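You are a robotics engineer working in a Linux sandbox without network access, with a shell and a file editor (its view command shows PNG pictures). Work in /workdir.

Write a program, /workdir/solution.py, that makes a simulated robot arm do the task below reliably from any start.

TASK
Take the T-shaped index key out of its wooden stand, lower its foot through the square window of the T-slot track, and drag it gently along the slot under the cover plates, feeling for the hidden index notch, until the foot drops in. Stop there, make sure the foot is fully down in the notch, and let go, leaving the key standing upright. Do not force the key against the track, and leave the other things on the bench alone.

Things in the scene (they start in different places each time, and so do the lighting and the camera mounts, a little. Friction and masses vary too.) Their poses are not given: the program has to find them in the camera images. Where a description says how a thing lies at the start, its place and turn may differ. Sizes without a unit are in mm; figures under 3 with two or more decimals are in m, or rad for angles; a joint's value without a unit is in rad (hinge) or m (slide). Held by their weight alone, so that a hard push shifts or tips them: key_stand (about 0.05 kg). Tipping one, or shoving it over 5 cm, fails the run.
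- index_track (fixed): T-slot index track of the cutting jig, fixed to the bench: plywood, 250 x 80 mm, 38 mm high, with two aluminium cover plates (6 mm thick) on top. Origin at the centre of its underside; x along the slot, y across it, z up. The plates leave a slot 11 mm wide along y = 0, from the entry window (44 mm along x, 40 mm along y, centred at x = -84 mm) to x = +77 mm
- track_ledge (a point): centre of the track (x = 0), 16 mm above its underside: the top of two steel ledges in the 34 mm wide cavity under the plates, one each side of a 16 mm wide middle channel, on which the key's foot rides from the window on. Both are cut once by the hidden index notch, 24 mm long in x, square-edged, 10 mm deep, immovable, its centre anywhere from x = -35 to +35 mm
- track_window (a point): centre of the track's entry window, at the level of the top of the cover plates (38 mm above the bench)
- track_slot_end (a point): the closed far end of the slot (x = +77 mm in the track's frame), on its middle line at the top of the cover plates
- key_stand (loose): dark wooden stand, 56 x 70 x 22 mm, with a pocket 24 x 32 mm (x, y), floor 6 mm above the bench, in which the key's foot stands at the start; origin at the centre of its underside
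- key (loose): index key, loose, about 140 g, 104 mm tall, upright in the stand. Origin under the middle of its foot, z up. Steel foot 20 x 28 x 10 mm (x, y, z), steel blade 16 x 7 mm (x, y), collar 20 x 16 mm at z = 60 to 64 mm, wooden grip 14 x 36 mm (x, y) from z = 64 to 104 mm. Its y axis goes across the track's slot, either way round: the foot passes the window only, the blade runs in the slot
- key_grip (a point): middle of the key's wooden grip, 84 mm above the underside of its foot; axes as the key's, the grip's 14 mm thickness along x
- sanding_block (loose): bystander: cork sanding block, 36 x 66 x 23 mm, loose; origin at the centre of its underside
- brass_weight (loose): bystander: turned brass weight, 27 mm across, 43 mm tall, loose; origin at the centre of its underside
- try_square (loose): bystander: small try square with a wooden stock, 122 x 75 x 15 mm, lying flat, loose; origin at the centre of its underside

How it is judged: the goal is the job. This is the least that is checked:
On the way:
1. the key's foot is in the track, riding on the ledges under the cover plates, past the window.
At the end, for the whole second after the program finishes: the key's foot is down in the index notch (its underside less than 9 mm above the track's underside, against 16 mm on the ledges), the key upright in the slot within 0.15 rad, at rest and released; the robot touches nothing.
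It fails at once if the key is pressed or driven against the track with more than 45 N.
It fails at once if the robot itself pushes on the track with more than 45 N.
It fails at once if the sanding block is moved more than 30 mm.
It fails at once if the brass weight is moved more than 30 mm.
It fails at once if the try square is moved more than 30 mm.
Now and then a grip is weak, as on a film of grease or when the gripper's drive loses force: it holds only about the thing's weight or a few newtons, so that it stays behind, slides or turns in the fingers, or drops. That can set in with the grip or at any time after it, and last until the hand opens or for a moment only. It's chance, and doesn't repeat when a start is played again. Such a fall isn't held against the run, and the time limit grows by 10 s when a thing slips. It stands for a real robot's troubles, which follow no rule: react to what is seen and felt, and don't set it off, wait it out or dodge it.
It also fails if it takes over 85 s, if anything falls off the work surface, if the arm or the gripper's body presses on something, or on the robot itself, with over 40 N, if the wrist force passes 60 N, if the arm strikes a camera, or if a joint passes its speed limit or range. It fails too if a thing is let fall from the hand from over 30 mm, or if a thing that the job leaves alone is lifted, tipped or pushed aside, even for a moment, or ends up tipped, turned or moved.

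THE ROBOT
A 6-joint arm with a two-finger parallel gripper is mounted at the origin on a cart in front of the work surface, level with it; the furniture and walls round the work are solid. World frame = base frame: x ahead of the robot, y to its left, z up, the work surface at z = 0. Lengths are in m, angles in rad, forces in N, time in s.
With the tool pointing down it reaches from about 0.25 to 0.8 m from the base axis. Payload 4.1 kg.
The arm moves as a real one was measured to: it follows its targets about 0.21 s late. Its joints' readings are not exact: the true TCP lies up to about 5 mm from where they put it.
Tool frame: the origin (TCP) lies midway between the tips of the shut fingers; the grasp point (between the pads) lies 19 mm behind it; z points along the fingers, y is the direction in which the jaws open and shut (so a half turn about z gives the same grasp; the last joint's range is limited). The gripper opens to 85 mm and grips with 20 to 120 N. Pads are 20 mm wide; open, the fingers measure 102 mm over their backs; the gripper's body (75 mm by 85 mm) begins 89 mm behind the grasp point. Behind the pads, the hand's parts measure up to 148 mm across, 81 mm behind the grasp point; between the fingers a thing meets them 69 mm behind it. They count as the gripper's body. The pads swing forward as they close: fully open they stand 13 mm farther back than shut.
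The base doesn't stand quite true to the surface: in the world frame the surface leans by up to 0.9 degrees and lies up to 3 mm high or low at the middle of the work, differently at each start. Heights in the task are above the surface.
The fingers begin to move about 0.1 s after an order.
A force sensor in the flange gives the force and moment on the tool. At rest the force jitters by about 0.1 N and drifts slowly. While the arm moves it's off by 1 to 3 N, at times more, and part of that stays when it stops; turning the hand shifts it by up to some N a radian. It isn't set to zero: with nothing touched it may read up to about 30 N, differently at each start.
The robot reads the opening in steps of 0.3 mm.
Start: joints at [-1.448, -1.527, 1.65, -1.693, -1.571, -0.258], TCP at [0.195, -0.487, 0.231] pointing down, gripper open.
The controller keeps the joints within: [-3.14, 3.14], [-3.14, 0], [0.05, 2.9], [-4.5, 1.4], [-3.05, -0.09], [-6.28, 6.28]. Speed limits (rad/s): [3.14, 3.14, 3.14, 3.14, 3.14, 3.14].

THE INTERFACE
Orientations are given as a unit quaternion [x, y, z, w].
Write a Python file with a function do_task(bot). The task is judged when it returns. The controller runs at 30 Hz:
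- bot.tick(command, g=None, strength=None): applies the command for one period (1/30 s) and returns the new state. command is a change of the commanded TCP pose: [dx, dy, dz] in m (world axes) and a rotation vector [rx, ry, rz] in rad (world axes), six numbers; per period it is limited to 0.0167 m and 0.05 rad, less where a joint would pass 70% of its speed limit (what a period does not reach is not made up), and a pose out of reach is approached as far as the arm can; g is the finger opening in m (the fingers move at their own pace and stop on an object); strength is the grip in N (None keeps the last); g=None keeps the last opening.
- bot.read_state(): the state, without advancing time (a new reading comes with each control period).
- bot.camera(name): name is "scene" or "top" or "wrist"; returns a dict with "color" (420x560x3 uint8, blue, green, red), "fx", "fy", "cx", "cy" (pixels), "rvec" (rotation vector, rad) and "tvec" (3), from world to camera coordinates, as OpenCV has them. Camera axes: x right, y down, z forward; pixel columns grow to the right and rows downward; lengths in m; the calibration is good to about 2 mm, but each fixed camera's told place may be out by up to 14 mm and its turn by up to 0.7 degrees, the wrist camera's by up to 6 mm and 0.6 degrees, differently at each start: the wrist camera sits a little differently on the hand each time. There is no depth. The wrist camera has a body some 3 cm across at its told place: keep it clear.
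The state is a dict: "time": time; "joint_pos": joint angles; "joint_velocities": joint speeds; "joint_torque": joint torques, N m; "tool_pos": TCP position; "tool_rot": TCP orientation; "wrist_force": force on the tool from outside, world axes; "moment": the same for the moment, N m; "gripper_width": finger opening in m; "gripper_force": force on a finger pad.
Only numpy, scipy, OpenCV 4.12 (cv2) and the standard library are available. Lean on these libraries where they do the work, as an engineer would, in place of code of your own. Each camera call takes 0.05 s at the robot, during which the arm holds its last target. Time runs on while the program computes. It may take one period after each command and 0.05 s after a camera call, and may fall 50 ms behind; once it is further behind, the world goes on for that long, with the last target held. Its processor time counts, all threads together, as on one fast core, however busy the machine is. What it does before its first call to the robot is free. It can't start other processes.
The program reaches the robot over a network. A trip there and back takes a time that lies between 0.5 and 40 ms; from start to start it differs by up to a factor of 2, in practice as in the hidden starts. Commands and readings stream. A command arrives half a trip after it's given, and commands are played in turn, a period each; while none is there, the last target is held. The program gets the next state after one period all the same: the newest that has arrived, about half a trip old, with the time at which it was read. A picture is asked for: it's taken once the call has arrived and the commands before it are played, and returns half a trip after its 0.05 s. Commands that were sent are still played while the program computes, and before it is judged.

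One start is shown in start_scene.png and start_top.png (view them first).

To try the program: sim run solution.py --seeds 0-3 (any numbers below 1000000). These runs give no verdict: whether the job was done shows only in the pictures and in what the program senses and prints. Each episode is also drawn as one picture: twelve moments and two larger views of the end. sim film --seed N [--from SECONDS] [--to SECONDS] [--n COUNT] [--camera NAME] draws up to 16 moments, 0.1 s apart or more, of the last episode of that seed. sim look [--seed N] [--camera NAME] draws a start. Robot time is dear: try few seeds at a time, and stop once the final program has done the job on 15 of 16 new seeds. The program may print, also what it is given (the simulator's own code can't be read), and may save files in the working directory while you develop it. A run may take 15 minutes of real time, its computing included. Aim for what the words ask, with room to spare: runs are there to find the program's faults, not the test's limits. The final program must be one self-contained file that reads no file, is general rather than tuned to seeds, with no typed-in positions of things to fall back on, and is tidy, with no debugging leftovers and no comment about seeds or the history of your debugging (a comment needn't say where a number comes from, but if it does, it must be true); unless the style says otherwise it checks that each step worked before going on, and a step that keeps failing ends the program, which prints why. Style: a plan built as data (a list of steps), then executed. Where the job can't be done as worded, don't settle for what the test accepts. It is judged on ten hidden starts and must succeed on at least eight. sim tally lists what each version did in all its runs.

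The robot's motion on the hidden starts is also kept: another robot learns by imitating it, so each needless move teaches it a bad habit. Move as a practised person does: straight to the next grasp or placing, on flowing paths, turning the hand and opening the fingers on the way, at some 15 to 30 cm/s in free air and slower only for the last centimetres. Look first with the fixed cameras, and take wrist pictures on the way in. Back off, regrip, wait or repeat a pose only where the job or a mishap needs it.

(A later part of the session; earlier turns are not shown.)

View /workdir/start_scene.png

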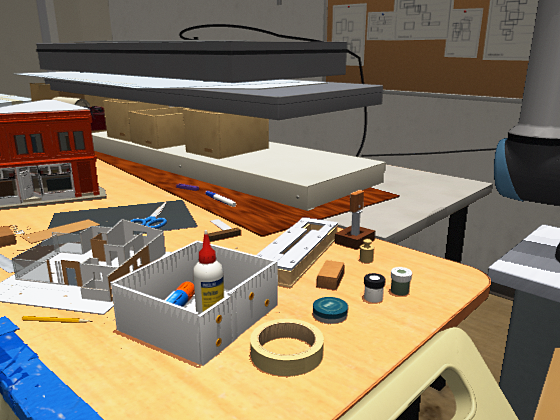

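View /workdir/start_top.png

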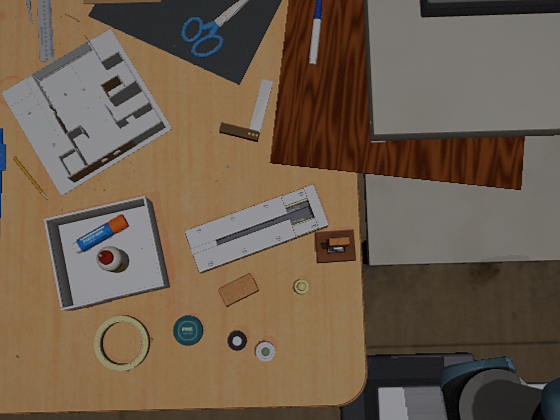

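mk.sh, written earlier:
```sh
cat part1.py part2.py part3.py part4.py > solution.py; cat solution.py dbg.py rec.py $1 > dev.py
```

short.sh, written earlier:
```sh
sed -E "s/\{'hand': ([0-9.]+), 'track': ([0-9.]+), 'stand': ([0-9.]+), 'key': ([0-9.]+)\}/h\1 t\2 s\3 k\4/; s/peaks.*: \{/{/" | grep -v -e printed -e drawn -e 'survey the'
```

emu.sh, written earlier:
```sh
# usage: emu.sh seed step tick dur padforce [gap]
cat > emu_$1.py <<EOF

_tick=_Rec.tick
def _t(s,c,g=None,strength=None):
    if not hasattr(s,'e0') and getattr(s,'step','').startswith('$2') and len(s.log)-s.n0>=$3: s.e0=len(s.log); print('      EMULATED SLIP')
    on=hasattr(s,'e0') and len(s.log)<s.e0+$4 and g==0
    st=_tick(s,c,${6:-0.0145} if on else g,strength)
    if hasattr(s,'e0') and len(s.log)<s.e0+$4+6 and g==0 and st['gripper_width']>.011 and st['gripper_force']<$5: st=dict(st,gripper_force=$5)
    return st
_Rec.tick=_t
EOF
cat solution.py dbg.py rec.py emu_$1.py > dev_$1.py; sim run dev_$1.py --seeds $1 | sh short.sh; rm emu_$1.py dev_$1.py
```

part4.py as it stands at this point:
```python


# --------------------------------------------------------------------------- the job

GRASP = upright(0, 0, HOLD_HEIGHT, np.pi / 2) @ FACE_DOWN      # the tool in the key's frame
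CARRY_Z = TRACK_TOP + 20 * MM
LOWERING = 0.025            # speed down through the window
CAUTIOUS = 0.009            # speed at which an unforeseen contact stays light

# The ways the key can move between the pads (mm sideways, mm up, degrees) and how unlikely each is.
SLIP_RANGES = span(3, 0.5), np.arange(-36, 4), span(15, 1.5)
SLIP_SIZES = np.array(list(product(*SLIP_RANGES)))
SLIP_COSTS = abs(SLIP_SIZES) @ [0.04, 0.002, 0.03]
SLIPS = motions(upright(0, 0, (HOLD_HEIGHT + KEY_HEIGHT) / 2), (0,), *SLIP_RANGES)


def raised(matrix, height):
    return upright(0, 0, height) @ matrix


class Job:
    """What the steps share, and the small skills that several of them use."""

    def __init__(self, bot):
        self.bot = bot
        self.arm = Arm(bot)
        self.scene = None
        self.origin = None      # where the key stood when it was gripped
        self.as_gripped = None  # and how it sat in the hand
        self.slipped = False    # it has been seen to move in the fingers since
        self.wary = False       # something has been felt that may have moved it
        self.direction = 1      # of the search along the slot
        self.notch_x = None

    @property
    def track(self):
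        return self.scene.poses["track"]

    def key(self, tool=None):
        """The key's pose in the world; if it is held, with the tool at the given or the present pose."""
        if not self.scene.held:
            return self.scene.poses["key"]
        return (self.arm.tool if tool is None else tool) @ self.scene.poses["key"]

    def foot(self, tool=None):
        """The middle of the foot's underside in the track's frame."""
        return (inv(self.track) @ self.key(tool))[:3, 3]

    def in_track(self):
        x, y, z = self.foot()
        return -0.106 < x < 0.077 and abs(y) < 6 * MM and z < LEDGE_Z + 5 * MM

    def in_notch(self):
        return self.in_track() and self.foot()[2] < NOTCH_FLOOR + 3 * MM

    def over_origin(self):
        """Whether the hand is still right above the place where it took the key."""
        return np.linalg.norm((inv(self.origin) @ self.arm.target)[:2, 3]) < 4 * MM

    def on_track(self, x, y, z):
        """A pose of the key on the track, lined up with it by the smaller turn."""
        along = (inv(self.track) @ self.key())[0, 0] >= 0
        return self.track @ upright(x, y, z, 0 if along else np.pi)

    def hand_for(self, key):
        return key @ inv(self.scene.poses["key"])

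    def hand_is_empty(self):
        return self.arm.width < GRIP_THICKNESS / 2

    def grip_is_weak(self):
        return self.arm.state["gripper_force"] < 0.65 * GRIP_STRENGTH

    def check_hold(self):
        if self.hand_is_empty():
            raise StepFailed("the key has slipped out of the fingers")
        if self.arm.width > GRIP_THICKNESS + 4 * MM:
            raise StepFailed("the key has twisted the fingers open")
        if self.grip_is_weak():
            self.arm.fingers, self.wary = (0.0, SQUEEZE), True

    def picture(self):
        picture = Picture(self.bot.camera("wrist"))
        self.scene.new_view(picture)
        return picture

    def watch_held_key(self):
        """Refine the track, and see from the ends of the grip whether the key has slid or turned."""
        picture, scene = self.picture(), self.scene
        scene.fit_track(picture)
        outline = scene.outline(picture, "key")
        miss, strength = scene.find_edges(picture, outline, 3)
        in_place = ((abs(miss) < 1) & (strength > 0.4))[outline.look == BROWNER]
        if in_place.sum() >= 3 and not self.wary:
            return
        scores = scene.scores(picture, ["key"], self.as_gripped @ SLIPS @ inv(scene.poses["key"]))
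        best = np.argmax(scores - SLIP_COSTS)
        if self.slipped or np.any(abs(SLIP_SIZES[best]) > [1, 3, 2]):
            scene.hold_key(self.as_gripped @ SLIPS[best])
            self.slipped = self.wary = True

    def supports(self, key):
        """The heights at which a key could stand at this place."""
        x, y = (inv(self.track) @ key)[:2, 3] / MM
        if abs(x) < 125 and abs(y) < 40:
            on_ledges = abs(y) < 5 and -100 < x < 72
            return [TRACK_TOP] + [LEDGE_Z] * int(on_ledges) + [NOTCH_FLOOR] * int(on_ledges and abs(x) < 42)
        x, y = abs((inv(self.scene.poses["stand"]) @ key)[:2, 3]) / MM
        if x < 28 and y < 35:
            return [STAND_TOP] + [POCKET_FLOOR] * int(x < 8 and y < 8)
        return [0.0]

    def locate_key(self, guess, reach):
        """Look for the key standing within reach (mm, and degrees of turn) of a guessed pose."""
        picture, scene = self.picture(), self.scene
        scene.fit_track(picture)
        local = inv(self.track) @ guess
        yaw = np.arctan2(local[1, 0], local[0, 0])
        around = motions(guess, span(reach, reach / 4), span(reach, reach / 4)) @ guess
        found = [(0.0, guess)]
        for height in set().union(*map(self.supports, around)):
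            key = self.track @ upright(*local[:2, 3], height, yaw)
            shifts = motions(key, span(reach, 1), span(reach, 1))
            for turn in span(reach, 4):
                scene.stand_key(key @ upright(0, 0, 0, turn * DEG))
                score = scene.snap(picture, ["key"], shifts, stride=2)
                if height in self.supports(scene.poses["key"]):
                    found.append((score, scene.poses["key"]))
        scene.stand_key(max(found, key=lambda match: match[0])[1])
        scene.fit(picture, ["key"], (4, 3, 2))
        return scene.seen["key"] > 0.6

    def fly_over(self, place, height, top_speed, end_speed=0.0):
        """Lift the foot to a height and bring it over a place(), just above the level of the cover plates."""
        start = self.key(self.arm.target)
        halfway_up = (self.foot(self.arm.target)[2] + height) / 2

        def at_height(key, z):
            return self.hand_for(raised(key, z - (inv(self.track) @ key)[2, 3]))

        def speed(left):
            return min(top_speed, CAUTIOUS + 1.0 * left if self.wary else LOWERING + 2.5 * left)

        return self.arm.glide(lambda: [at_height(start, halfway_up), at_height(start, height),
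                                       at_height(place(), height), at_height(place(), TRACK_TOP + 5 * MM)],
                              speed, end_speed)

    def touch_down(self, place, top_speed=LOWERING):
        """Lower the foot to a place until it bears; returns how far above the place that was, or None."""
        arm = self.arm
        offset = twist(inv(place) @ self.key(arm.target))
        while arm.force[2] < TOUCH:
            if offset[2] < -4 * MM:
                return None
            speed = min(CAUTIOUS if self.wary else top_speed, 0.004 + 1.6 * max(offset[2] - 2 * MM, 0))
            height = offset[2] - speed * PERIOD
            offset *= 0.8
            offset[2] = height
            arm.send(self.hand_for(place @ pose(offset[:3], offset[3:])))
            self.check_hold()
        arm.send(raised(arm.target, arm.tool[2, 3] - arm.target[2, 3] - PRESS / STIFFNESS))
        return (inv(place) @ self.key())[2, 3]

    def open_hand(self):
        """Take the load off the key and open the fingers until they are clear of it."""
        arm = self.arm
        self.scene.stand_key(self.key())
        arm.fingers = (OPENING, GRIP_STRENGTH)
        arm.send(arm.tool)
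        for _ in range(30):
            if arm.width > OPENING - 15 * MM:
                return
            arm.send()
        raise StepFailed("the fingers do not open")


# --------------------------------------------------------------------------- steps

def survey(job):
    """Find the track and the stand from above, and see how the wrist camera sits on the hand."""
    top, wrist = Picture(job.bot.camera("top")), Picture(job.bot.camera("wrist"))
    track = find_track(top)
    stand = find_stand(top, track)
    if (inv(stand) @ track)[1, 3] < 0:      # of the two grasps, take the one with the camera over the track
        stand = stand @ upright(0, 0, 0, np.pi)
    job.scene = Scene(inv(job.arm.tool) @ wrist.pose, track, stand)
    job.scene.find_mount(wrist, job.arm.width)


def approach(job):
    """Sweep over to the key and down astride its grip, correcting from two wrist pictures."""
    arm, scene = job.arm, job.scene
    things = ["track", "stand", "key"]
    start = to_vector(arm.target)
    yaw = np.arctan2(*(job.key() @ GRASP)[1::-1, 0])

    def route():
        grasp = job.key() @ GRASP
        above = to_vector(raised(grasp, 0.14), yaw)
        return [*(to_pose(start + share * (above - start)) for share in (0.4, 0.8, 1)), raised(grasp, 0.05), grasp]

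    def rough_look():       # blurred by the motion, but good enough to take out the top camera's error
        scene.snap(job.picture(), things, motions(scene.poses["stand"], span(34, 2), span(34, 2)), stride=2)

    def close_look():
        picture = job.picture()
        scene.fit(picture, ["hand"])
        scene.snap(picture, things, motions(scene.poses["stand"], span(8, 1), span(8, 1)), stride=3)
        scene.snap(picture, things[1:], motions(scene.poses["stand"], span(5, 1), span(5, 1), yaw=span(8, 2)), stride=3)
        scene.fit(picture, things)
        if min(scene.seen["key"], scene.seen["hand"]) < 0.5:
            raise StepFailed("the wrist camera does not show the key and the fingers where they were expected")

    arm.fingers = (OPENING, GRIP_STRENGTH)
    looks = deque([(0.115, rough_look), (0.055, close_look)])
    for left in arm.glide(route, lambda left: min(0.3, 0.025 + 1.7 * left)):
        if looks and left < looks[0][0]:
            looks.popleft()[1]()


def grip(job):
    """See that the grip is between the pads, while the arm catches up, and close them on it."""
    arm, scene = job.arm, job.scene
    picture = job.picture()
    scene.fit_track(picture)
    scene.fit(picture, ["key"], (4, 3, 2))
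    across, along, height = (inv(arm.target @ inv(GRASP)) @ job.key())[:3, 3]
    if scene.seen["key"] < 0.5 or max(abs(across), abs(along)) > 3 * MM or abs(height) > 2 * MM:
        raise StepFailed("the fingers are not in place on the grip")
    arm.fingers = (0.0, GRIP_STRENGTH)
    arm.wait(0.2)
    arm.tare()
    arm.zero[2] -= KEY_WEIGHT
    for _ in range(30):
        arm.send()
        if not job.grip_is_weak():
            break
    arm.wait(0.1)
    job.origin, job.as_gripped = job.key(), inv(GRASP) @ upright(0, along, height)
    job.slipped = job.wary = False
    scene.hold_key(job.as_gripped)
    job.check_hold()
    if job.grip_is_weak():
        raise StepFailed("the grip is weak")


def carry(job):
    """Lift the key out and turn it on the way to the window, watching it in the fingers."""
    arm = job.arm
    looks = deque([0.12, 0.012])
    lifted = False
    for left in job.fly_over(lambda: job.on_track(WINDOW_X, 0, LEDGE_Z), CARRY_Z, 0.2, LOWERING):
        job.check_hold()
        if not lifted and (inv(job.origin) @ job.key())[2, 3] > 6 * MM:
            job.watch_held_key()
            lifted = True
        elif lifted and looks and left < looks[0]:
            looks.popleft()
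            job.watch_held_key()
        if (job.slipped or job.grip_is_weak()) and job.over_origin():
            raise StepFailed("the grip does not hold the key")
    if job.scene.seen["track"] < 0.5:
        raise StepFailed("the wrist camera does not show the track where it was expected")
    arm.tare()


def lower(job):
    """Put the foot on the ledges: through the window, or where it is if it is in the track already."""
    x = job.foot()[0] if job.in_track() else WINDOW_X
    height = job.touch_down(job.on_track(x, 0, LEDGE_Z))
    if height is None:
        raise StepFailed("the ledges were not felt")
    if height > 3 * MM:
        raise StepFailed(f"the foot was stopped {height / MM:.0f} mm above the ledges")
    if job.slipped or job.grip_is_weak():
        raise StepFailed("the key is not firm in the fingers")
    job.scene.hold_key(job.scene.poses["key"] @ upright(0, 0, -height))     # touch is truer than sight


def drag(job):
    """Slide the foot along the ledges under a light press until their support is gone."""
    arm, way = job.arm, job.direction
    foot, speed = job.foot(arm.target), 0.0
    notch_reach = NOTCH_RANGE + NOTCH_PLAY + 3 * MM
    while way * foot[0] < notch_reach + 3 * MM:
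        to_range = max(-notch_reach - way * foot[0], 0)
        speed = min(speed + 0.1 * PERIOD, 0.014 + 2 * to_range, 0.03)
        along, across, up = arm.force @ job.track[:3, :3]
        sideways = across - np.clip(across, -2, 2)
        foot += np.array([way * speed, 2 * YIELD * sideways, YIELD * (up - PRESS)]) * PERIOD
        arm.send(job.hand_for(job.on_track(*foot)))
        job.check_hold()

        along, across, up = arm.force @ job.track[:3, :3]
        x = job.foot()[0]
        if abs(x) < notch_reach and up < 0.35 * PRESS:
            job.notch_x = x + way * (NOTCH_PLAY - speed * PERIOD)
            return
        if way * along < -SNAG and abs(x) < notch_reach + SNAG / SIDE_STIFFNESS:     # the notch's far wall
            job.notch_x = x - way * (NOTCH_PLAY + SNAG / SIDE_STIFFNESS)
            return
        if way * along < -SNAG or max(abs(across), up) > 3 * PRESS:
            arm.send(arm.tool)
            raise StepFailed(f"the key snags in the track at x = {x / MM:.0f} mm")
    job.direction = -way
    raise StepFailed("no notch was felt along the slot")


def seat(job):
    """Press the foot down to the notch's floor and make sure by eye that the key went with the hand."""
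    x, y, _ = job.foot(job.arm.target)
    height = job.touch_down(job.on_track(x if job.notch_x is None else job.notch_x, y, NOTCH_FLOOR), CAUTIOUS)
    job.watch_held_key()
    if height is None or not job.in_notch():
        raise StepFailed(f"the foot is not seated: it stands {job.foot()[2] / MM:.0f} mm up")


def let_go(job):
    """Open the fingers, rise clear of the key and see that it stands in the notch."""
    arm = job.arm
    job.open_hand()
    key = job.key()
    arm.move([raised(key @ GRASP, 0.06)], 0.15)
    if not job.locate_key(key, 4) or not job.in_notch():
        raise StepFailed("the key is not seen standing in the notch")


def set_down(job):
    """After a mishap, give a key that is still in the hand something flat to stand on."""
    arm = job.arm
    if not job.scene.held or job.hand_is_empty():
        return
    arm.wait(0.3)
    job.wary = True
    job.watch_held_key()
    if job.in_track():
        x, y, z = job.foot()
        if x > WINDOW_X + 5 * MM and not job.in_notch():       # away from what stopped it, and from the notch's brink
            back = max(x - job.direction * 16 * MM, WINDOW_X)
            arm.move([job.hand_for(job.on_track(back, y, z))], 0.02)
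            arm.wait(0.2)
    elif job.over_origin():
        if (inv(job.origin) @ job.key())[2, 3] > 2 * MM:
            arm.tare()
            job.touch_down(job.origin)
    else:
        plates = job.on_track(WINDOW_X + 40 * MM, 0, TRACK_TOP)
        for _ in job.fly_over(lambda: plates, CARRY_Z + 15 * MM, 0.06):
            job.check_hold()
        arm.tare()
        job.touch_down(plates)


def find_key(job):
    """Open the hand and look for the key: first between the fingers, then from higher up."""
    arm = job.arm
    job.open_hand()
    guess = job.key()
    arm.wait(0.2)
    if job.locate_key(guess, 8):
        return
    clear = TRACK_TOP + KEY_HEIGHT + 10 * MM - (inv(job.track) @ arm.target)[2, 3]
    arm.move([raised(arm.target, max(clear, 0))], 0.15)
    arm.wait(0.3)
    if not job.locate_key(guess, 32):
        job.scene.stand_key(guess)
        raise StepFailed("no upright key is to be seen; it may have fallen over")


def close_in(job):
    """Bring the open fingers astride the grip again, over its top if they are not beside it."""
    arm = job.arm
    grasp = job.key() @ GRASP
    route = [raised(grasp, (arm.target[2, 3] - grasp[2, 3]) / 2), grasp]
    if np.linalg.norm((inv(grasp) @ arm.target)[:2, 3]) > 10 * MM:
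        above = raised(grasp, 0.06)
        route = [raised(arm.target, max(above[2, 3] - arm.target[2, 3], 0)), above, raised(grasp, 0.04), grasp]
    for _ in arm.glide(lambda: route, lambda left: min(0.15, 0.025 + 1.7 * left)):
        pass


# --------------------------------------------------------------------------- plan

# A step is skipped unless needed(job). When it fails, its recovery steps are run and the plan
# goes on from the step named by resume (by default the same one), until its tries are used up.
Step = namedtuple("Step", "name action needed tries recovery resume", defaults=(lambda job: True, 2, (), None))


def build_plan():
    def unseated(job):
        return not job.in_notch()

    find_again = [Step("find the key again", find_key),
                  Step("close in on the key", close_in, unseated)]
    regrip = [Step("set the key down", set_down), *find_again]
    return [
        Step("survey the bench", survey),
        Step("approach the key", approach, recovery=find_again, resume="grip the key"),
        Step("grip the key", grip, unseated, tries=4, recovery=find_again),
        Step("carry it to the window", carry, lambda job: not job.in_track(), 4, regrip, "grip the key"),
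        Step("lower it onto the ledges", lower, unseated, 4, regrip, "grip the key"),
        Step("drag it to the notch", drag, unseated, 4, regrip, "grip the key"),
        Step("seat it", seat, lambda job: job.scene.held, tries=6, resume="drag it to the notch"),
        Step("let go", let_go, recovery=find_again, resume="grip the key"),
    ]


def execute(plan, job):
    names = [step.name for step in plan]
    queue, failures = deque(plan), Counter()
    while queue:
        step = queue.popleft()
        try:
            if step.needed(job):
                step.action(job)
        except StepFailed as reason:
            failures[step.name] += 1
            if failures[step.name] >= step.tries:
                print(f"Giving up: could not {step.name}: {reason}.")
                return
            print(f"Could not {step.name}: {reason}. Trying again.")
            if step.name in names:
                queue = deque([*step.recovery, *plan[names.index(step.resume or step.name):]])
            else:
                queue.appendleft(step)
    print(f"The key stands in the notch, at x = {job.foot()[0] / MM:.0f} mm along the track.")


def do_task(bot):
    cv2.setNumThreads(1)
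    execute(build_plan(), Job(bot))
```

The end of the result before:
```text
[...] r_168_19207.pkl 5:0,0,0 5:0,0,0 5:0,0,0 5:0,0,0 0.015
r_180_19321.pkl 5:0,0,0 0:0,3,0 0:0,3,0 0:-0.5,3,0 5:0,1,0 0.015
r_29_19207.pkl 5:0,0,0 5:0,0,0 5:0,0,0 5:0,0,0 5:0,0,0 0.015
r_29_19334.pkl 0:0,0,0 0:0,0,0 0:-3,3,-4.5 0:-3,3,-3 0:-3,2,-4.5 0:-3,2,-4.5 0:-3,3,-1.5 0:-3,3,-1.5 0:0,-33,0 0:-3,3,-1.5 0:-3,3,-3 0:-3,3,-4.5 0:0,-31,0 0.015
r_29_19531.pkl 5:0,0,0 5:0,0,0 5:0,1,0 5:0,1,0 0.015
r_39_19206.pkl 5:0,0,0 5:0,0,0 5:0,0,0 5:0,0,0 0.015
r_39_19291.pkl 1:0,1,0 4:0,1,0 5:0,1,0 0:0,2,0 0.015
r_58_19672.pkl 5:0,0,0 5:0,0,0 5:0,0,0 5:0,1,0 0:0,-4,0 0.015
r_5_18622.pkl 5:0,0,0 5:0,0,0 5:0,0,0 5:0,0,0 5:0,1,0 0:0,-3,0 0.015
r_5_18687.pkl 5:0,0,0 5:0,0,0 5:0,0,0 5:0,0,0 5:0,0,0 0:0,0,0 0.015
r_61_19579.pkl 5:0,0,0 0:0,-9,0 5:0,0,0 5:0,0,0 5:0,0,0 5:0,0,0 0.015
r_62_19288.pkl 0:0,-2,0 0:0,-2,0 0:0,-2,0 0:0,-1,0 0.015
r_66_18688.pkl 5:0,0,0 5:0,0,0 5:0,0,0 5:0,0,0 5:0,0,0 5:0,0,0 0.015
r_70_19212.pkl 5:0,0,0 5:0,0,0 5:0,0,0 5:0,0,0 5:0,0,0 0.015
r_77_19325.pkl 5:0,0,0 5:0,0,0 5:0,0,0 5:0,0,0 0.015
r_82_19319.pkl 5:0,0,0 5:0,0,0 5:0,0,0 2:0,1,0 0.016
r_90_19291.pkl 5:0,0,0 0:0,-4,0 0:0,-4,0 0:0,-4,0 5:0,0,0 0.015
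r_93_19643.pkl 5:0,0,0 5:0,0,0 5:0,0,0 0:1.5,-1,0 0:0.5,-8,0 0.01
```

```bash
cd /workdir; python3 - <<'E'
s=open('part4.py').read()
s=s.replace('''    if height > 3 * MM:
        raise''','''    if height > 3 * MM:
        if not job.slipped:
            job.watch_held_key()
            if job.slipped:     # it was lined up, so it has slid down ahead of the hand and is on the ledges
                job.scene.hold_key(job.as_gripped @ upright(0, 0, -height))
        raise''')
s=s.replace('''    arm.wait(0.3)
    job.wary = True
    job.watch_held_key()
    if job.in_track():''','''    arm.wait(0.25)
    job.wary = True
    if not job.in_track():
        job.watch_held_key()
    if job.in_track():''')
open('part4.py','w').write(s)
E
sh mk.sh; sh emu.sh 21 lower 3 4 32; sh emu.sh 23 carry 0 18 32 0.016; sh emu.sh 24 carry 28 2 10; sh emu.sh 25 carry 32 8 32; sh emu.sh 26 carry 14 8 32 0.016
```

```text
seed 21: ran (22.22 s, 0.33 s of it while the program computed)
  {'wrist_N': 38.72, 'joint_speed': 0.39}
        0.0 approach the k foot [-170.24   -6.99    6.02] F [2.7 3.4 1.6] pad 0 h0.96 t0.98 s0.94 k0.88
        5.1 grip the key   foot [-170.49   -7.45    6.35] F [0.5 1.7 5. ] pad 0 h0.96 t1.0 s0.94 k0.84
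        5.7 carry it to th foot [-85.92   0.28  47.65] F [2.1 3.3 5.1] pad 36 h0.96 t0.99 s0.94 k0.84
          EMULATED SLIP
          slip 8.32 [ 0.    2.88 -1.71  0.    0.    0.  ]
        7.9 lower it onto  foot [-83.8   -1.02  16.08] F [ 4.4  6.1 33.1] pad 0 h0.96 t0.99 s0.94 k0.84
    Could not lower it onto the ledges: the foot was stopped 23 mm above the ledges. Trying again.
        8.3 set the key do foot [-83.71  -0.66  16.34] F [ 4.2  6.8 30.8] pad 32 h0.96 t0.99 s0.94 k0.84
        8.7 find the key a foot [-85.87  -3.27  16.11] F [ 2.5  0.9 10. ] pad 0 h0.96 t0.98 s0.94 k1.0
        9.2 close in on th foot [-85.87  -3.27  16.11] F [0.6 1.1 2. ] pad 0 h0.96 t0.98 s0.94 k1.0
        9.8 grip the key   foot [-85.87  -3.2   16.94] F [2.5 0.5 3.9] pad 0 h0.96 t0.97 s0.94 k1.0
       10.4 lower it onto  foot [-85.87  -3.2   16.  ] F [0.1 0.5 4.1] pad 34 h0.96 t0.97 s0.94 k1.0
       10.5 drag it to the foot [-64.2   -4.17  16.43] F [23.9  3.8 24.5] pad 10 h0.96 t0.97 s0.94 k1.0
    Could not drag it to the notch: the key snags in the track at x = -64 mm. Trying again.
       11.6 set the key do foot [-76.63  -3.7   16.66] F [10.9  5.4 12.5] pad 64 h0.96 t0.97 s0.94 k1.0
       12.8 find the key a foot [-75.31  -3.19  16.51] F [0.6 1.3 2.7] pad 0 h0.96 t0.98 s0.94 k0.95
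       13.3 close in on th foot [-75.31  -3.19  16.51] F [0.4 1.1 1.6] pad 0 h0.96 t0.98 s0.94 k0.95
       13.5 grip the key   foot [-75.21  -3.37  16.79] F [1.7 0.6 3.2] pad 0 h0.96 t0.98 s0.94 k0.92
       14.1 lower it onto  foot [-75.18  -3.03  16.  ] F [0.8 1.  4.7] pad 35 h0.96 t0.98 s0.94 k0.92
       14.3 drag it to the foot [-10.22  -1.35  15.6 ] F [2.3 1.5 7.8] pad 34 h0.96 t0.98 s0.94 k0.92
       18.1 seat it        foot [-8.25 -1.18  5.89] F [1.1 1.3 6.4] pad 35 h0.96 t0.97 s0.94 k0.92
       19.8 let go         foot [-7.11 -1.47  6.08] F [1.7 2.2 8.8] pad 0 h0.96 t0.96 s0.94 k1.0
    The key stands in the notch, at x = -7 mm along the track.
    data/r_93_19807.pkl
1 run
seed 23: ran (20.31 s, 0.5 s of it while the program computed)
  {'wrist_N': 7.23, 'joint_speed': 0.39}
        0.0 approach the k foot [-138.01   65.68    5.99] F [ 4.9 11.4  2. ] pad 0 h1.0 t1.0 s1.0 k0.9
        5.2 grip the key   foot [-138.12   65.11    6.25] F [0.5 0.5 5.1] pad 0 h1.0 t1.0 s1.0 k0.95
          EMULATED SLIP
          slip 6.07 [ 0.   -0.06 -8.42  0.    0.    0.  ]
        5.7 carry it to th foot [-138.34   65.42    3.39] F [0.8 0.6 5.2] pad 0 h1.0 t1.0 s1.0 k0.95
    Could not carry it to the window: the grip does not hold the key. Trying again.
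          slip 6.42 [  0.    -0.06 -29.42   0.     0.     0.  ]
        6.1 set the key do foot [-138.35   65.11    4.62] F [0.8 1.  2.3] pad 0 h1.0 t1.0 s1.0 k0.95
        6.4 find the key a foot [-138.3    65.43    5.9 ] F [1.5 0.7 1.8] pad 0 h1.0 t1.0 s1.0 k0.95
        7.0 close in on th foot [-138.3    65.43    5.9 ] F [1.4 0.8 2.4] pad 0 h1.0 t1.0 s1.0 k0.95
        7.7 grip the key   foot [-138.36   65.08    5.87] F [0.7 0.9 5.7] pad 0 h1.0 t1.0 s1.0 k0.95
        8.3 carry it to th foot [-85.83   1.96  48.31] F [4.8 6.5 6. ] pad 32 h1.0 t1.0 s1.0 k0.95
       10.3 lower it onto  foot [-83.93  -0.09  16.  ] F [1.1 1.2 6.5] pad 32 h1.0 t1.0 s1.0 k0.95
       12.7 drag it to the foot [-17.53  -0.25  15.66] F [3.  1.8 8.6] pad 32 h1.0 t1.0 s1.0 k0.95
       16.2 seat it        foot [-15.74  -0.21   6.11] F [0.6 1.7 5.3] pad 32 h1.0 t0.97 s1.0 k0.95
       17.9 let go         foot [-15.73  -0.09   5.82] F [1.1 2.6 7.8] pad 0 h1.0 t0.88 s1.0 k1.0
    The key stands in the notch, at x = -16 mm along the track.
    data/r_188_19835.pkl
1 run
seed 24: ran (24.49 s, 0.52 s of it while the program computed)
  {'wrist_N': 11.81, 'joint_speed': 0.41}
        0.0 approach the k foot [-101.35   93.6     6.01] F [4.3 4.  1.6] pad 0 h0.95 t1.0 s0.99 k0.88
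        5.2 grip the key   foot [-101.24   93.23    6.28] F [0.6 0.6 5.1] pad 0 h0.95 t1.0 s0.99 k0.91
          EMULATED SLIP
        5.8 carry it to th foot [-85.52   9.91  54.47] F [ 2.7  5.1 14.4] pad 0 h0.95 t1.0 s0.99 k0.91
    Could not carry it to the window: the hand or the key ran into something. Trying again.
          slip 8.54 [  0.     0.11 -16.82   0.     0.     0.  ]
        8.3 set the key do foot [-43.99  -0.04  37.69] F [1.3 1.2 5.3] pad 62 h0.95 t1.0 s0.99 k0.91
       12.6 find the key a foot [-43.61   0.7   38.18] F [0.7 1.2 7. ] pad 0 h0.95 t1.0 s0.99 k1.0
       13.1 close in on th foot [-43.61   0.7   38.18] F [0.8 0.9 1.5] pad 0 h0.95 t1.0 s0.99 k1.0
       13.6 grip the key   foot [-43.54   0.45  38.62] F [0.8 0.7 4.1] pad 0 h0.95 t1.0 s0.99 k1.0
       14.2 carry it to th foot [-81.47  -0.06  49.29] F [1.  1.3 4.4] pad 32 h0.95 t1.0 s0.99 k1.0
       15.3 lower it onto  foot [-83.99  -0.13  16.  ] F [0.9 1.1 4.7] pad 32 h0.95 t1.0 s0.99 k1.0
       17.6 drag it to the foot [-28.66  -0.2   15.09] F [2.3 1.3 6.3] pad 32 h0.95 t1.0 s0.99 k1.0
       20.3 seat it        foot [-26.98  -0.27   5.37] F [1.1 1.1 5. ] pad 32 h0.95 t1.0 s0.99 k1.0
       22.1 let go         foot [-26.75   0.52   6.09] F [1.2 0.9 6.4] pad 0 h0.95 t0.9 s0.99 k0.98
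    The key stands in the notch, at x = -27 mm along the track.
    data/r_22_19863.pkl
1 run
seed 25: ran (25.36 s, 0.48 s of it while the program computed)
  {'wrist_N': 24.58, 'joint_speed': 0.45}
        0.0 approach the k foot [-169.17  -28.1     5.99] F [2.2 2.2 3.2] pad 0 h0.98 t0.99 s0.98 k0.97
        5.1 grip the key   foot [-169.24  -28.31    6.24] F [0.6 0.4 4. ] pad 0 h0.98 t0.94 s0.98 k0.87
          EMULATED SLIP
        5.7 carry it to th foot [-90.68  -4.18  54.31] F [ 3.5  1.9 26.9] pad 0 h0.98 t0.84 s0.98 k0.87
    Could not carry it to the window: the hand or the key ran into something. Trying again.
          slip 7.93 [ -0.    -0.57 -18.64   0.     0.     0.  ]
        7.7 set the key do foot [-43.97  -0.08  37.34] F [ 2.7  1.7 25.6] pad 29 h0.98 t0.71 s0.98 k0.87
       12.2 find the key a foot [-45.11   0.65  37.7 ] F [0.9 1.  6.9] pad 0 h0.98 t0.83 s0.98 k1.0
       12.7 close in on th foot [-45.11   0.65  37.7 ] F [0.6 1.1 2.6] pad 0 h0.98 t0.83 s0.98 k1.0
       13.3 grip the key   foot [-44.93   0.44  37.97] F [1.  0.5 4.2] pad 0 h0.98 t0.81 s0.98 k1.0
       13.9 carry it to th foot [-82.01   0.34  49.48] F [1.2 1.2 4.2] pad 35 h0.98 t0.76 s0.98 k1.0
       15.1 lower it onto  foot [-83.99  -0.08  16.  ] F [1.1 1.  5.6] pad 35 h0.98 t0.76 s0.98 k1.0
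       17.4 drag it to the foot [-13.33  -0.07  15.38] F [2.6 1.4 7.7] pad 35 h0.98 t0.76 s0.98 k1.0
       21.2 seat it        foot [-11.62  -0.16   5.67] F [1.7 1.5 5.6] pad 35 h0.98 t0.76 s0.98 k1.0
       22.9 let go         foot [-12.75  -0.22   5.96] F [1.8 1.9 7.7] pad 0 h0.98 t0.82 s0.98 k1.0
    The key stands in the notch, at x = -13 mm along the track.
    data/r_15_19896.pkl
1 run
seed 26: ran (15.18 s, 1.9 s of it while the program computed)
  {'wrist_N': 9.36, 'joint_speed': 0.33}
        0.0 approach the k foot [-171.12   12.96    6.01] F [3.  2.1 2.1] pad 0 h0.99 t1.0 s0.93 k0.9
        5.1 grip the key   foot [-170.94   11.98    6.58] F [ 0.8  2.3 11.9] pad 0 h0.99 t0.98 s0.93 k0.82
          EMULATED SLIP
          slip 7.26 [ 0.   -5.04  4.13 -1.5  -0.   -0.  ]
        5.7 carry it to th foot [-92.36  -3.96  54.42] F [ 7.6  2.3 11.1] pad 0 h0.99 t0.79 s0.93 k0.82
    Could not carry it to the window: the key has slipped out of the fingers. Trying again.
        7.4 set the key do foot [-92.36  -3.96  54.42] F [0. 0. 0.] pad 0 h0.99 t0.79 s0.93 k0.82
        7.4 find the key a foot [-91.79  -3.21  54.4 ] F [1.  1.  2.8] pad 0 h0.99 t0.95 s0.93 k0.23
    Could not find the key again: no upright key is to be seen; it may have fallen over. Trying again.
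        8.8 find the key a foot [-68.1  -31.23  38.01] F [0.5 0.5 1.6] pad 0 h0.99 t0.94 s0.93 k0.67
       10.0 close in on th foot [-68.1  -31.23  38.01] F [1.3 1.5 2.6] pad 0 h0.99 t0.94 s0.93 k0.67
       12.0 grip the key   foot [-67.82 -31.24  38.08] F [0. 0. 0.] pad 0 h0.99 t0.93 s0.93 k0.13
    Could not grip the key: the fingers are not in place on the grip. Trying again.
       12.0 find the key a foot [-67.89 -31.06  38.05] F [1.5 0.9 2.9] pad 0 h0.99 t0.94 s0.93 k0.16
    Giving up: could not find the key again: no upright key is to be seen; it may have fallen over.
    data/r_78_19928.pkl
1 run
```

```bash
cd /workdir; sim film --seed 26 --from 4.8 --to 9.3 --n 16 --camera wrist
```

```text
picture: /workdir/pics/part_0_26.png
```

View /workdir/pics/part_0_26.png

```bash
cd /workdir; cat > t13.py <<'E'
exec(open('rp.py').read())
o=[]
for f in sys.argv[1:]:
    D,sc,M=load(f);w=[Picture(p[2]) for p in D['pics'] if p[0]=='wrist']
    sc.find_mount(w[0],D['s0']['gripper_width']);W=['track','stand','key'];r=[]
    sc.new_view(w[1]);sc.snap(w[1],W,motions(sc.poses["stand"], span(34, 2), span(34, 2)), stride=2);r.append(draw(sc,w[1],W))
    p=w[2];sc.new_view(p);sc.fit(p,['hand']);sc.snap(p,W,motions(sc.poses["stand"], span(8,1), span(8,1)), stride=3)
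    sc.snap(p,W[1:], motions(sc.poses["stand"], span(5, 1), span(5, 1), yaw=span(8, 2)), stride=3);sc.fit(p,W);r.append(draw(sc,p,W+['hand']))
    print(twist(sc.poses['key'])/U,twist(inv(sc.poses['stand'])@sc.poses['key'])/U)
    p=w[3];sc.new_view(p);r.append(draw(sc,p,W));sc.fit_track(p);sc.fit(p,['key'],(4,3,2));r.append(draw(sc,p,W))
    print(twist(sc.poses['key'])/U,twist(inv(sc.poses['stand'])@sc.poses['key'])/U);o.append(np.hstack(r))
cv2.imwrite('m.png',np.vstack(o))
E
python3 t13.py data/r_78_19928.pkl data/r_93_19807.pkl
```

View /workdir/m.png

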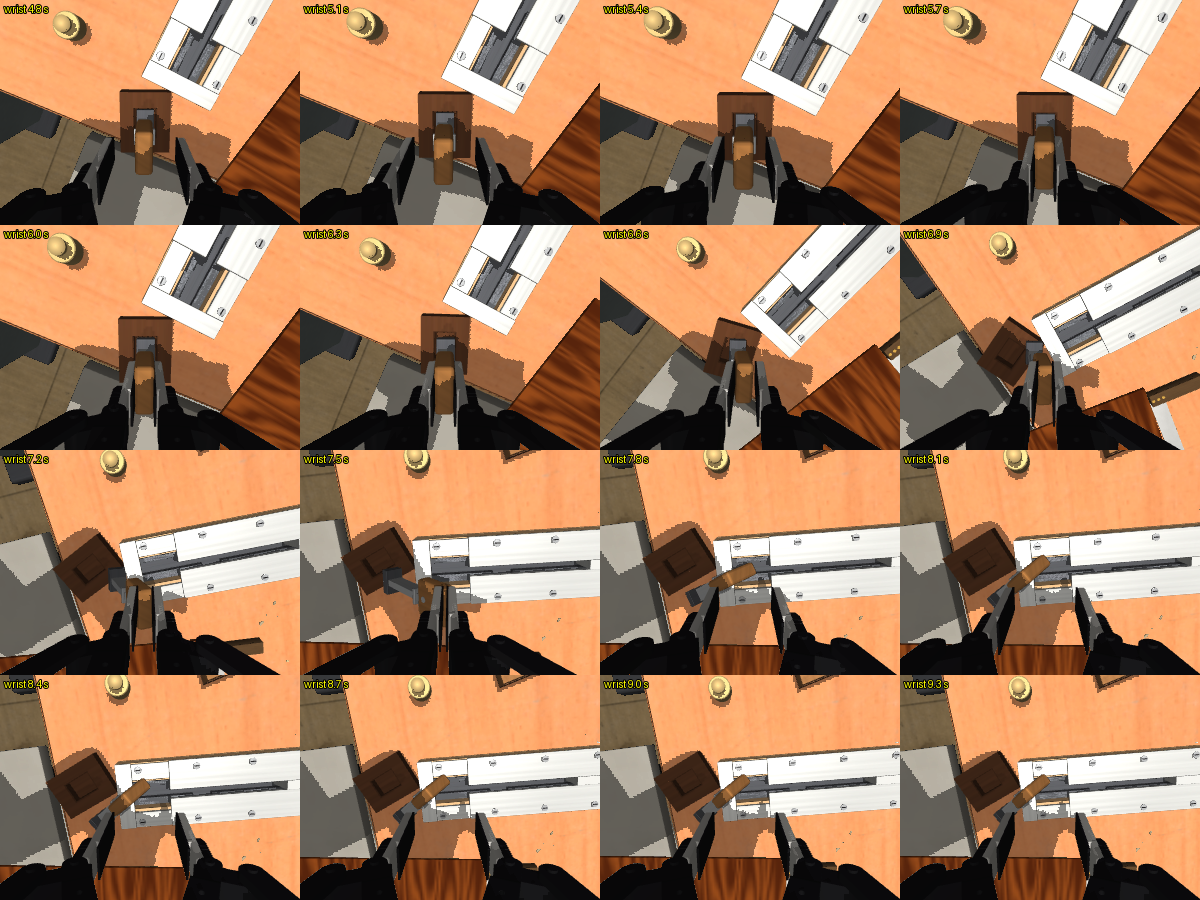

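```text
[427.28 214.85  -2.75  -0.08   0.3   23.47] [ 0.27  0.24  5.96 -0.01  0.    0.32]
[426.56 214.77  -1.65  -0.09   0.32  22.96] [ 0.12  0.09  6.   -0.    0.   -0.14]
[485.78 213.87   3.02  -0.14   0.44   4.9 ] [ 0.94  0.38  5.98 -0.01  0.02  0.16]
[485.45 213.72   3.31  -0.18   0.43   4.73] [ 0.95  0.16  6.01 -0.01  0.02 -0.01]
```

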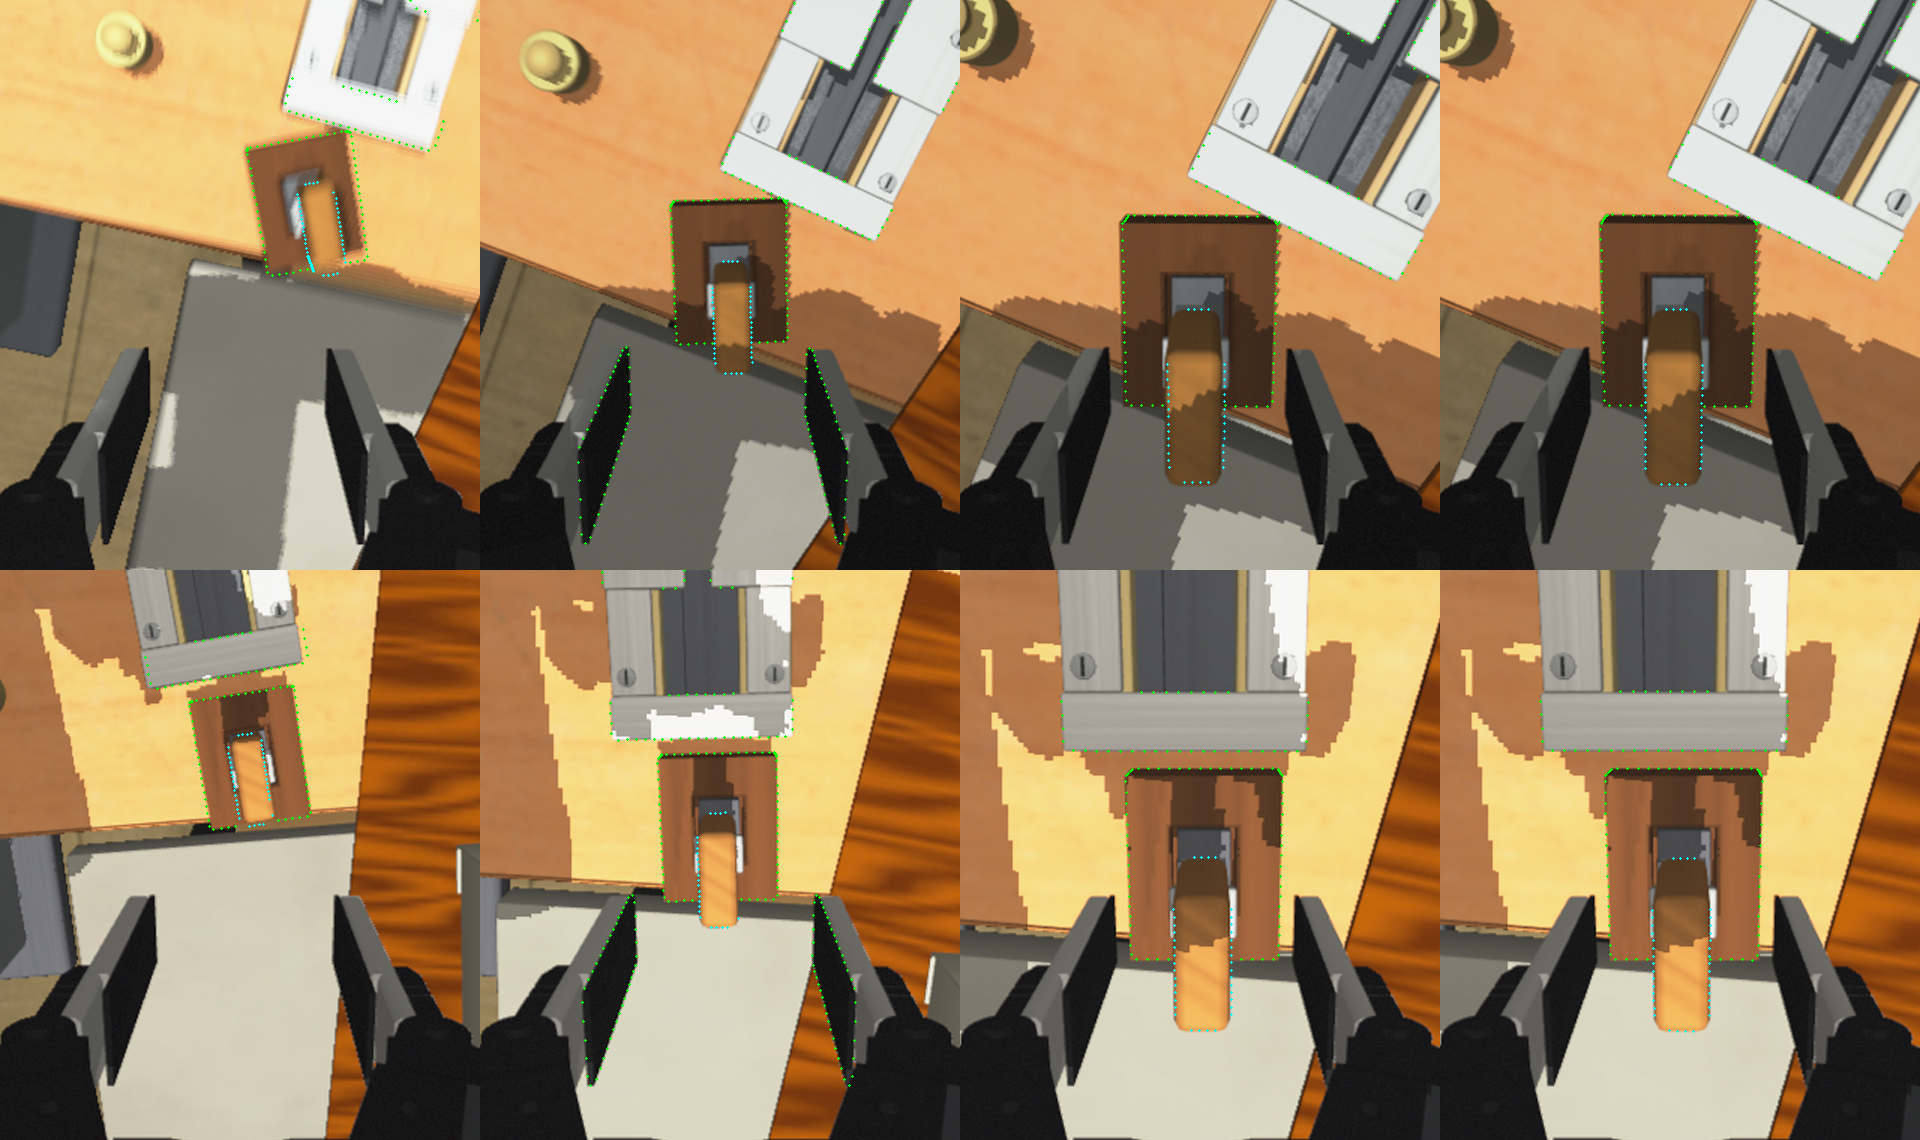

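```bash
cd /workdir; python3 - <<'E'
s=open('part4.py').read()
a=s.index('    across, along, height = (inv(arm.target');b=s.index('    arm.wait(0.2)\n    arm.tare()')
s=s[:a]+'''    grasp = job.key() @ GRASP
    if scene.seen["key"] < 0.5 or np.linalg.norm(grasp[:3, 3] - arm.target[:3, 3]) > 4 * MM:
        raise StepFailed("the fingers are not in place on the grip")
    arm.fingers = (0.0, GRIP_STRENGTH)
    arm.send(grasp)
'''+s[b:]
s=s.replace('''    job.origin, job.as_gripped = job.key(), inv(GRASP) @ upright(0, along, height)
''','''    job.origin = job.key()
''').replace("        self.as_gripped = None  # and how it sat in the hand\n","")
s=s.replace("job.as_gripped","IN_HAND").replace("self.as_gripped","IN_HAND")
s=s.replace("CARRY_Z = TRACK_TOP + 20 * MM\n","IN_HAND = inv(GRASP)\nCARRY_Z = TRACK_TOP + 20 * MM\n")
s=s.replace("SLIPS = motions(","SLIPPED = IN_HAND @ motions(").replace("IN_HAND @ SLIPS","SLIPPED")
a=s.index('    looks = deque([0.12, 0.012])');b=s.index('        if (job.slipped or job.grip_is_weak()) and')
s=s[:a]+'''    lifted, marks, looked = False, deque([0.12, 0.012]), arm.time
    for left in job.fly_over(lambda: job.on_track(WINDOW_X, 0, LEDGE_Z), CARRY_Z, 0.2, LOWERING):
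        job.check_hold()
        if not lifted:
            look = lifted = (inv(job.origin) @ job.key())[2, 3] > 6 * MM
        elif marks and left < marks[0]:
            look = bool(marks.popleft())
        else:
            look = job.wary and left > 0 and arm.time > looked + 0.25
        if look:
            job.watch_held_key()
            looked = arm.time
'''+s[b:]
s=s.replace('''    x = job.foot()[0] if job.in_track() else WINDOW_X
''','''    x = WINDOW_X
    if job.in_track():
        x, _, z = job.foot(job.arm.target)
        job.arm.move([job.hand_for(job.on_track(x, 0, z))], CAUTIOUS)
''')
open('part4.py','w').write(s)
s=open('part3.py').read()
s=s.replace('''    @property
    def width''','''    @property
    def time(self):
        return self.state["time"]

    @property
    def width''')
open('part3.py','w').write(s)
E
sh mk.sh; sh emu.sh 21 lower 3 4 32; sh emu.sh 26 carry 14 2 10; sh emu.sh 27 seat 10 30 10;  sim run dev.py --seeds 28-32 | sh short.sh
```

```text
seed 21: ran (19.16 s, 0.47 s of it while the program computed)
  {'wrist_N': 38.99, 'joint_speed': 0.49}
        0.0 approach the k foot [-170.26   -6.99    6.02] F [2.5 3.3 1.8] pad 0 h0.96 t0.98 s0.96 k0.88
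        5.2 grip the key   foot [-170.48   -7.08    6.32] F [0.4 1.2 3.8] pad 0 h0.96 t0.83 s0.96 k0.84
        5.8 carry it to th foot [-85.83   0.23  47.59] F [3.1 3.  4.5] pad 27 h0.96 t1.0 s0.96 k0.84
          EMULATED SLIP
          slip 8.45 [  0.   2. -36.   0.   0.   0.]
        8.0 lower it onto  foot [-83.8   -1.52  16.4 ] F [ 2.3  7.6 34. ] pad 0 h0.96 t0.99 s0.96 k0.84
    Could not lower it onto the ledges: the foot was stopped 23 mm above the ledges. Trying again.
        8.4 set the key do foot [-83.78  -1.13  16.64] F [ 1.7  6.8 31.9] pad 32 h0.96 t0.99 s0.96 k0.84
        8.8 find the key a foot [-83.59  -3.28  15.9 ] F [ 1.1  1.8 10.9] pad 0 h0.96 t0.99 s0.96 k0.89
        9.3 close in on th foot [-83.59  -3.28  15.9 ] F [0.4 0.9 2.5] pad 0 h0.96 t0.99 s0.96 k0.89
       10.0 grip the key   foot [-83.59  -3.53  16.19] F [0.4 0.5 3.8] pad 0 h0.96 t1.0 s0.96 k0.79
       10.6 lower it onto  foot [-83.59  -1.99  16.  ] F [0.4 1.  4.4] pad 34 h0.96 t1.0 s0.96 k0.79
       11.0 drag it to the foot [-10.41  -0.26  15.54] F [2.6 1.2 7.9] pad 34 h0.96 t1.0 s0.96 k0.79
          slip 16.73 [ 0. -2.  0.  0.  0.  0.]
       15.0 seat it        foot [-8.54  1.78  5.96] F [0.6 1.5 6. ] pad 34 h0.96 t0.88 s0.96 k0.79
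       16.7 let go         foot [-8.16  1.96  6.01] F [1.  2.4 8.4] pad 0 h0.96 t0.96 s0.96 k1.0
    The key stands in the notch, at x = -8 mm along the track.
    data/r_93_20012.pkl
1 run
seed 26: ran (21.37 s, 0.37 s of it while the program computed)
  {'wrist_N': 7.64, 'joint_speed': 0.28}
        0.0 approach the k foot [-171.13   12.95    6.01] F [2.1 2.3 2.5] pad 0 h0.99 t1.0 s0.91 k0.95
        5.0 grip the key   foot [-171.31   12.82    6.18] F [0.9 1.7 3.5] pad 0 h0.99 t1.0 s0.91 k0.79
          EMULATED SLIP
        5.6 carry it to th foot [-84.31   0.16  44.11] F [1.4 1.6 2.9] pad 8 h0.99 t1.0 s0.91 k0.79
       10.2 lower it onto  foot [-83.99  -0.13  16.  ] F [1.1 0.7 6.2] pad 65 h0.99 t1.0 s0.91 k0.79
       13.9 drag it to the foot [-20.76  -0.23  15.75] F [3.1 1.3 8.9] pad 65 h0.99 t1.0 s0.91 k0.79
       17.2 seat it        foot [-19.09  -0.65   5.8 ] F [0.8 0.8 6.5] pad 65 h0.99 t0.97 s0.91 k0.79
       18.9 let go         foot [-19.39  -0.78   6.17] F [1.3 1.5 8.5] pad 0 h0.99 t0.97 s0.91 k1.0
    The key stands in the notch, at x = -19 mm along the track.
    data/r_78_20044.pkl
1 run
seed 27: ran (20.47 s, 0.52 s of it while the program computed)
  {'wrist_N': 9.42, 'joint_speed': 0.46}
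        0.0 approach the k foot [-118.42   69.32    6.03] F [6.2 6.1 2.1] pad 0 h1.0 t1.0 s0.86 k0.78
        5.2 grip the key   foot [-118.39   69.06    6.26] F [0.3 1.2 6. ] pad 0 h1.0 t0.97 s0.86 k0.95
        5.8 carry it to th foot [-84.59   1.39  47.67] F [1.6 4.8 6. ] pad 32 h1.0 t0.99 s0.86 k0.95
        7.9 lower it onto  foot [-83.99  -0.1   16.  ] F [0.9 1.5 6.5] pad 32 h1.0 t0.99 s0.86 k0.95
       10.1 drag it to the foot [23.06 -0.24 15.55] F [2.2 2.  8.9] pad 32 h1.0 t0.99 s0.86 k0.95
          EMULATED SLIP
       16.5 seat it        foot [25.48 -0.28  7.1 ] F [1.3 1.  7. ] pad 0 h1.0 t0.89 s0.86 k0.95
       18.0 let go         foot [25.7   0.88  6.07] F [ 1.3  1.8 10.7] pad 0 h1.0 t0.93 s0.86 k0.97
    The key stands in the notch, at x = 26 mm along the track.
    data/r_40_20064.pkl
1 run
seed 28: ran (21.41 s, 0.67 s of it while the program computed)
  {'wrist_N': 6.1, 'joint_speed': 0.43}
        0.0 approach the k foot [-147.15   87.72    6.  ] F [3.6 2.5 1.7] pad 0 h0.96 t1.0 s0.97 k0.92
        5.3 grip the key   foot [-147.06   87.66    6.24] F [0.4 0.8 4.6] pad 0 h0.96 t1.0 s0.97 k0.91
        5.9 carry it to th foot [-85.49   2.15  48.1 ] F [1.6 2.  4.6] pad 32 h0.96 t1.0 s0.97 k0.91
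        8.0 lower it onto  foot [-84.    -0.11  16.  ] F [1.  1.1 4.3] pad 32 h0.96 t1.0 s0.97 k0.91
       10.2 drag it to the foot [30.44 -0.31 14.95] F [3.  1.3 7.7] pad 32 h0.96 t1.0 s0.97 k0.91
       17.1 seat it        foot [32.5  -0.33  5.04] F [1.  1.  5.2] pad 32 h0.96 t0.9 s0.97 k0.91
       19.0 let go         foot [33.    0.37  6.2 ] F [0.9 1.3 6.1] pad 0 h0.96 t0.96 s0.97 k1.0
    The key stands in the notch, at x = 33 mm along the track.
    data/r_130_20089.pkl
seed 29: ran (18.84 s, 0.54 s of it while the program computed)
  {'wrist_N': 6.4, 'joint_speed': 0.36}
        0.0 approach the k foot [-138.23   89.68    6.01] F [ 4.6 11.3  2. ] pad 0 h1.0 t1.0 s1.0 k0.97
        5.2 grip the key   foot [-138.19   89.79    6.22] F [1.9 1.1 2.8] pad 0 h1.0 t1.0 s1.0 k0.95
        5.8 carry it to th foot [-85.82   2.91  48.21] F [3.8 4.  2. ] pad 33 h1.0 t0.67 s1.0 k0.95
        7.7 lower it onto  foot [-83.98  -0.04  16.  ] F [1.4 1.  4.5] pad 33 h1.0 t0.67 s1.0 k0.95
       10.2 drag it to the foot [-5.42 -0.2  14.58] F [2.1 1.5 6.9] pad 33 h1.0 t0.67 s1.0 k0.95
       14.6 seat it        foot [-3.13 -0.27  5.37] F [0.9 1.9 5.6] pad 33 h1.0 t0.83 s1.0 k0.95
       16.4 let go         foot [-1.56 -0.15  6.02] F [0.8 1.8 7.5] pad 0 h1.0 t0.95 s1.0 k1.0
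    The key stands in the notch, at x = -2 mm along the track.
    data/r_104_20090.pkl
seed 30: ran (20.09 s, 0.52 s of it while the program computed)
  {'wrist_N': 6.09, 'joint_speed': 0.39}
        0.0 approach the k foot [-97.15  86.34   6.01] F [4.7 3.3 2.2] pad 0 h1.0 t1.0 s0.99 k0.72
        5.1 grip the key   foot [-97.41  86.13   6.14] F [0.6 1.1 5.1] pad 0 h1.0 t0.93 s0.99 k0.84
        5.7 carry it to th foot [-84.92   2.77  48.63] F [3.2 2.4 2.2] pad 36 h1.0 t0.59 s0.99 k0.84
        7.7 lower it onto  foot [-84.    -0.05  16.  ] F [1.1 1.3 4.8] pad 36 h1.0 t0.59 s0.99 k0.84
       10.1 drag it to the foot [ 3.82 -0.1  14.89] F [2.1 1.1 7.3] pad 36 h1.0 t0.59 s0.99 k0.84
       15.1 seat it        foot [ 5.57 -0.59  5.28] F [0.9 0.7 5.5] pad 36 h1.0 t0.89 s0.99 k0.84
       17.0 let go         foot [ 6.43 -0.57  5.87] F [1.8 1.4 7.7] pad 0 h1.0 t0.95 s0.99 k0.6
    Could not let go: the key is not seen standing in the notch. Trying again.
       18.0 find the key a foot [ 3.1  -0.76  5.9 ] F [1.  0.6 2.8] pad 0 h1.0 t0.92 s0.99 k1.0
       18.3 let go         foot [ 3.48 -0.68  5.98] F [0.9 0.8 1.9] pad 0 h1.0 t0.96 s0.99 k0.65
    The key stands in the notch, at x = 3 mm along the track.
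    data/r_35_20090.pkl
seed 31: ran (19.55 s, 0.54 s of it while the program computed)
  {'wrist_N': 6.83, 'joint_speed': 0.32}
        0.0 approach the k foot [-165.36   74.26    6.  ] F [5.2 5.2 1.9] pad 0 h0.99 t1.0 s1.0 k0.96
        5.2 grip the key   foot [-165.45   74.23    6.25] F [0.7 0.7 5.5] pad 0 h0.99 t1.0 s1.0 k0.95
        5.8 carry it to th foot [-85.79   1.57  47.57] F [1.9 4.3 6.4] pad 32 h0.99 t1.0 s1.0 k0.95
        7.8 lower it onto  foot [-83.93  -0.14  16.  ] F [1.  1.8 6.1] pad 32 h0.99 t1.0 s1.0 k0.95
        9.9 drag it to the foot [10.11 -0.3  15.69] F [2.  2.3 7.9] pad 32 h0.99 t1.0 s1.0 k0.95
       15.4 seat it        foot [11.87 -0.36  5.69] F [0.9 3.2 6.1] pad 32 h0.99 t0.89 s1.0 k0.95
       17.1 let go         foot [12.14 -0.13  5.75] F [1.3 4.3 7.7] pad 0 h0.99 t0.91 s1.0 k1.0
    The key stands in the notch, at x = 12 mm along the track.
    data/r_149_20087.pkl
seed 32: ran (17.18 s, 0.51 s of it while the program computed)
  {'wrist_N': 7.03, 'joint_speed': 0.48}
        0.0 approach the k foot [-135.72  -67.93    6.  ] F [4.6 2.3 1.8] pad 0 h1.0 t1.0 s1.0 k0.85
        5.3 grip the key   foot [-135.72  -68.26    6.18] F [0.7 0.3 3.6] pad 0 h1.0 t0.99 s1.0 k0.89
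        5.9 carry it to th foot [-85.27  -1.55  47.89] F [3.2 1.8 4. ] pad 33 h1.0 t0.84 s1.0 k0.89
        8.1 lower it onto  foot [-83.98  -0.01  16.  ] F [0.8 1.  5.5] pad 33 h1.0 t0.84 s1.0 k0.89
       10.5 drag it to the foot [-32.    -0.04  15.26] F [2.4 1.4 7.3] pad 33 h1.0 t0.84 s1.0 k0.89
       13.0 seat it        foot [-30.03  -0.43   5.65] F [1.  1.8 6.2] pad 33 h1.0 t1.0 s1.0 k0.89
       14.8 let go         foot [-29.45  -0.09   6.11] F [1.8 2.4 8. ] pad 0 h1.0 t0.98 s1.0 k0.97
    The key stands in the notch, at x = -29 mm along the track.
    data/r_62_20106.pkl
5 run
```

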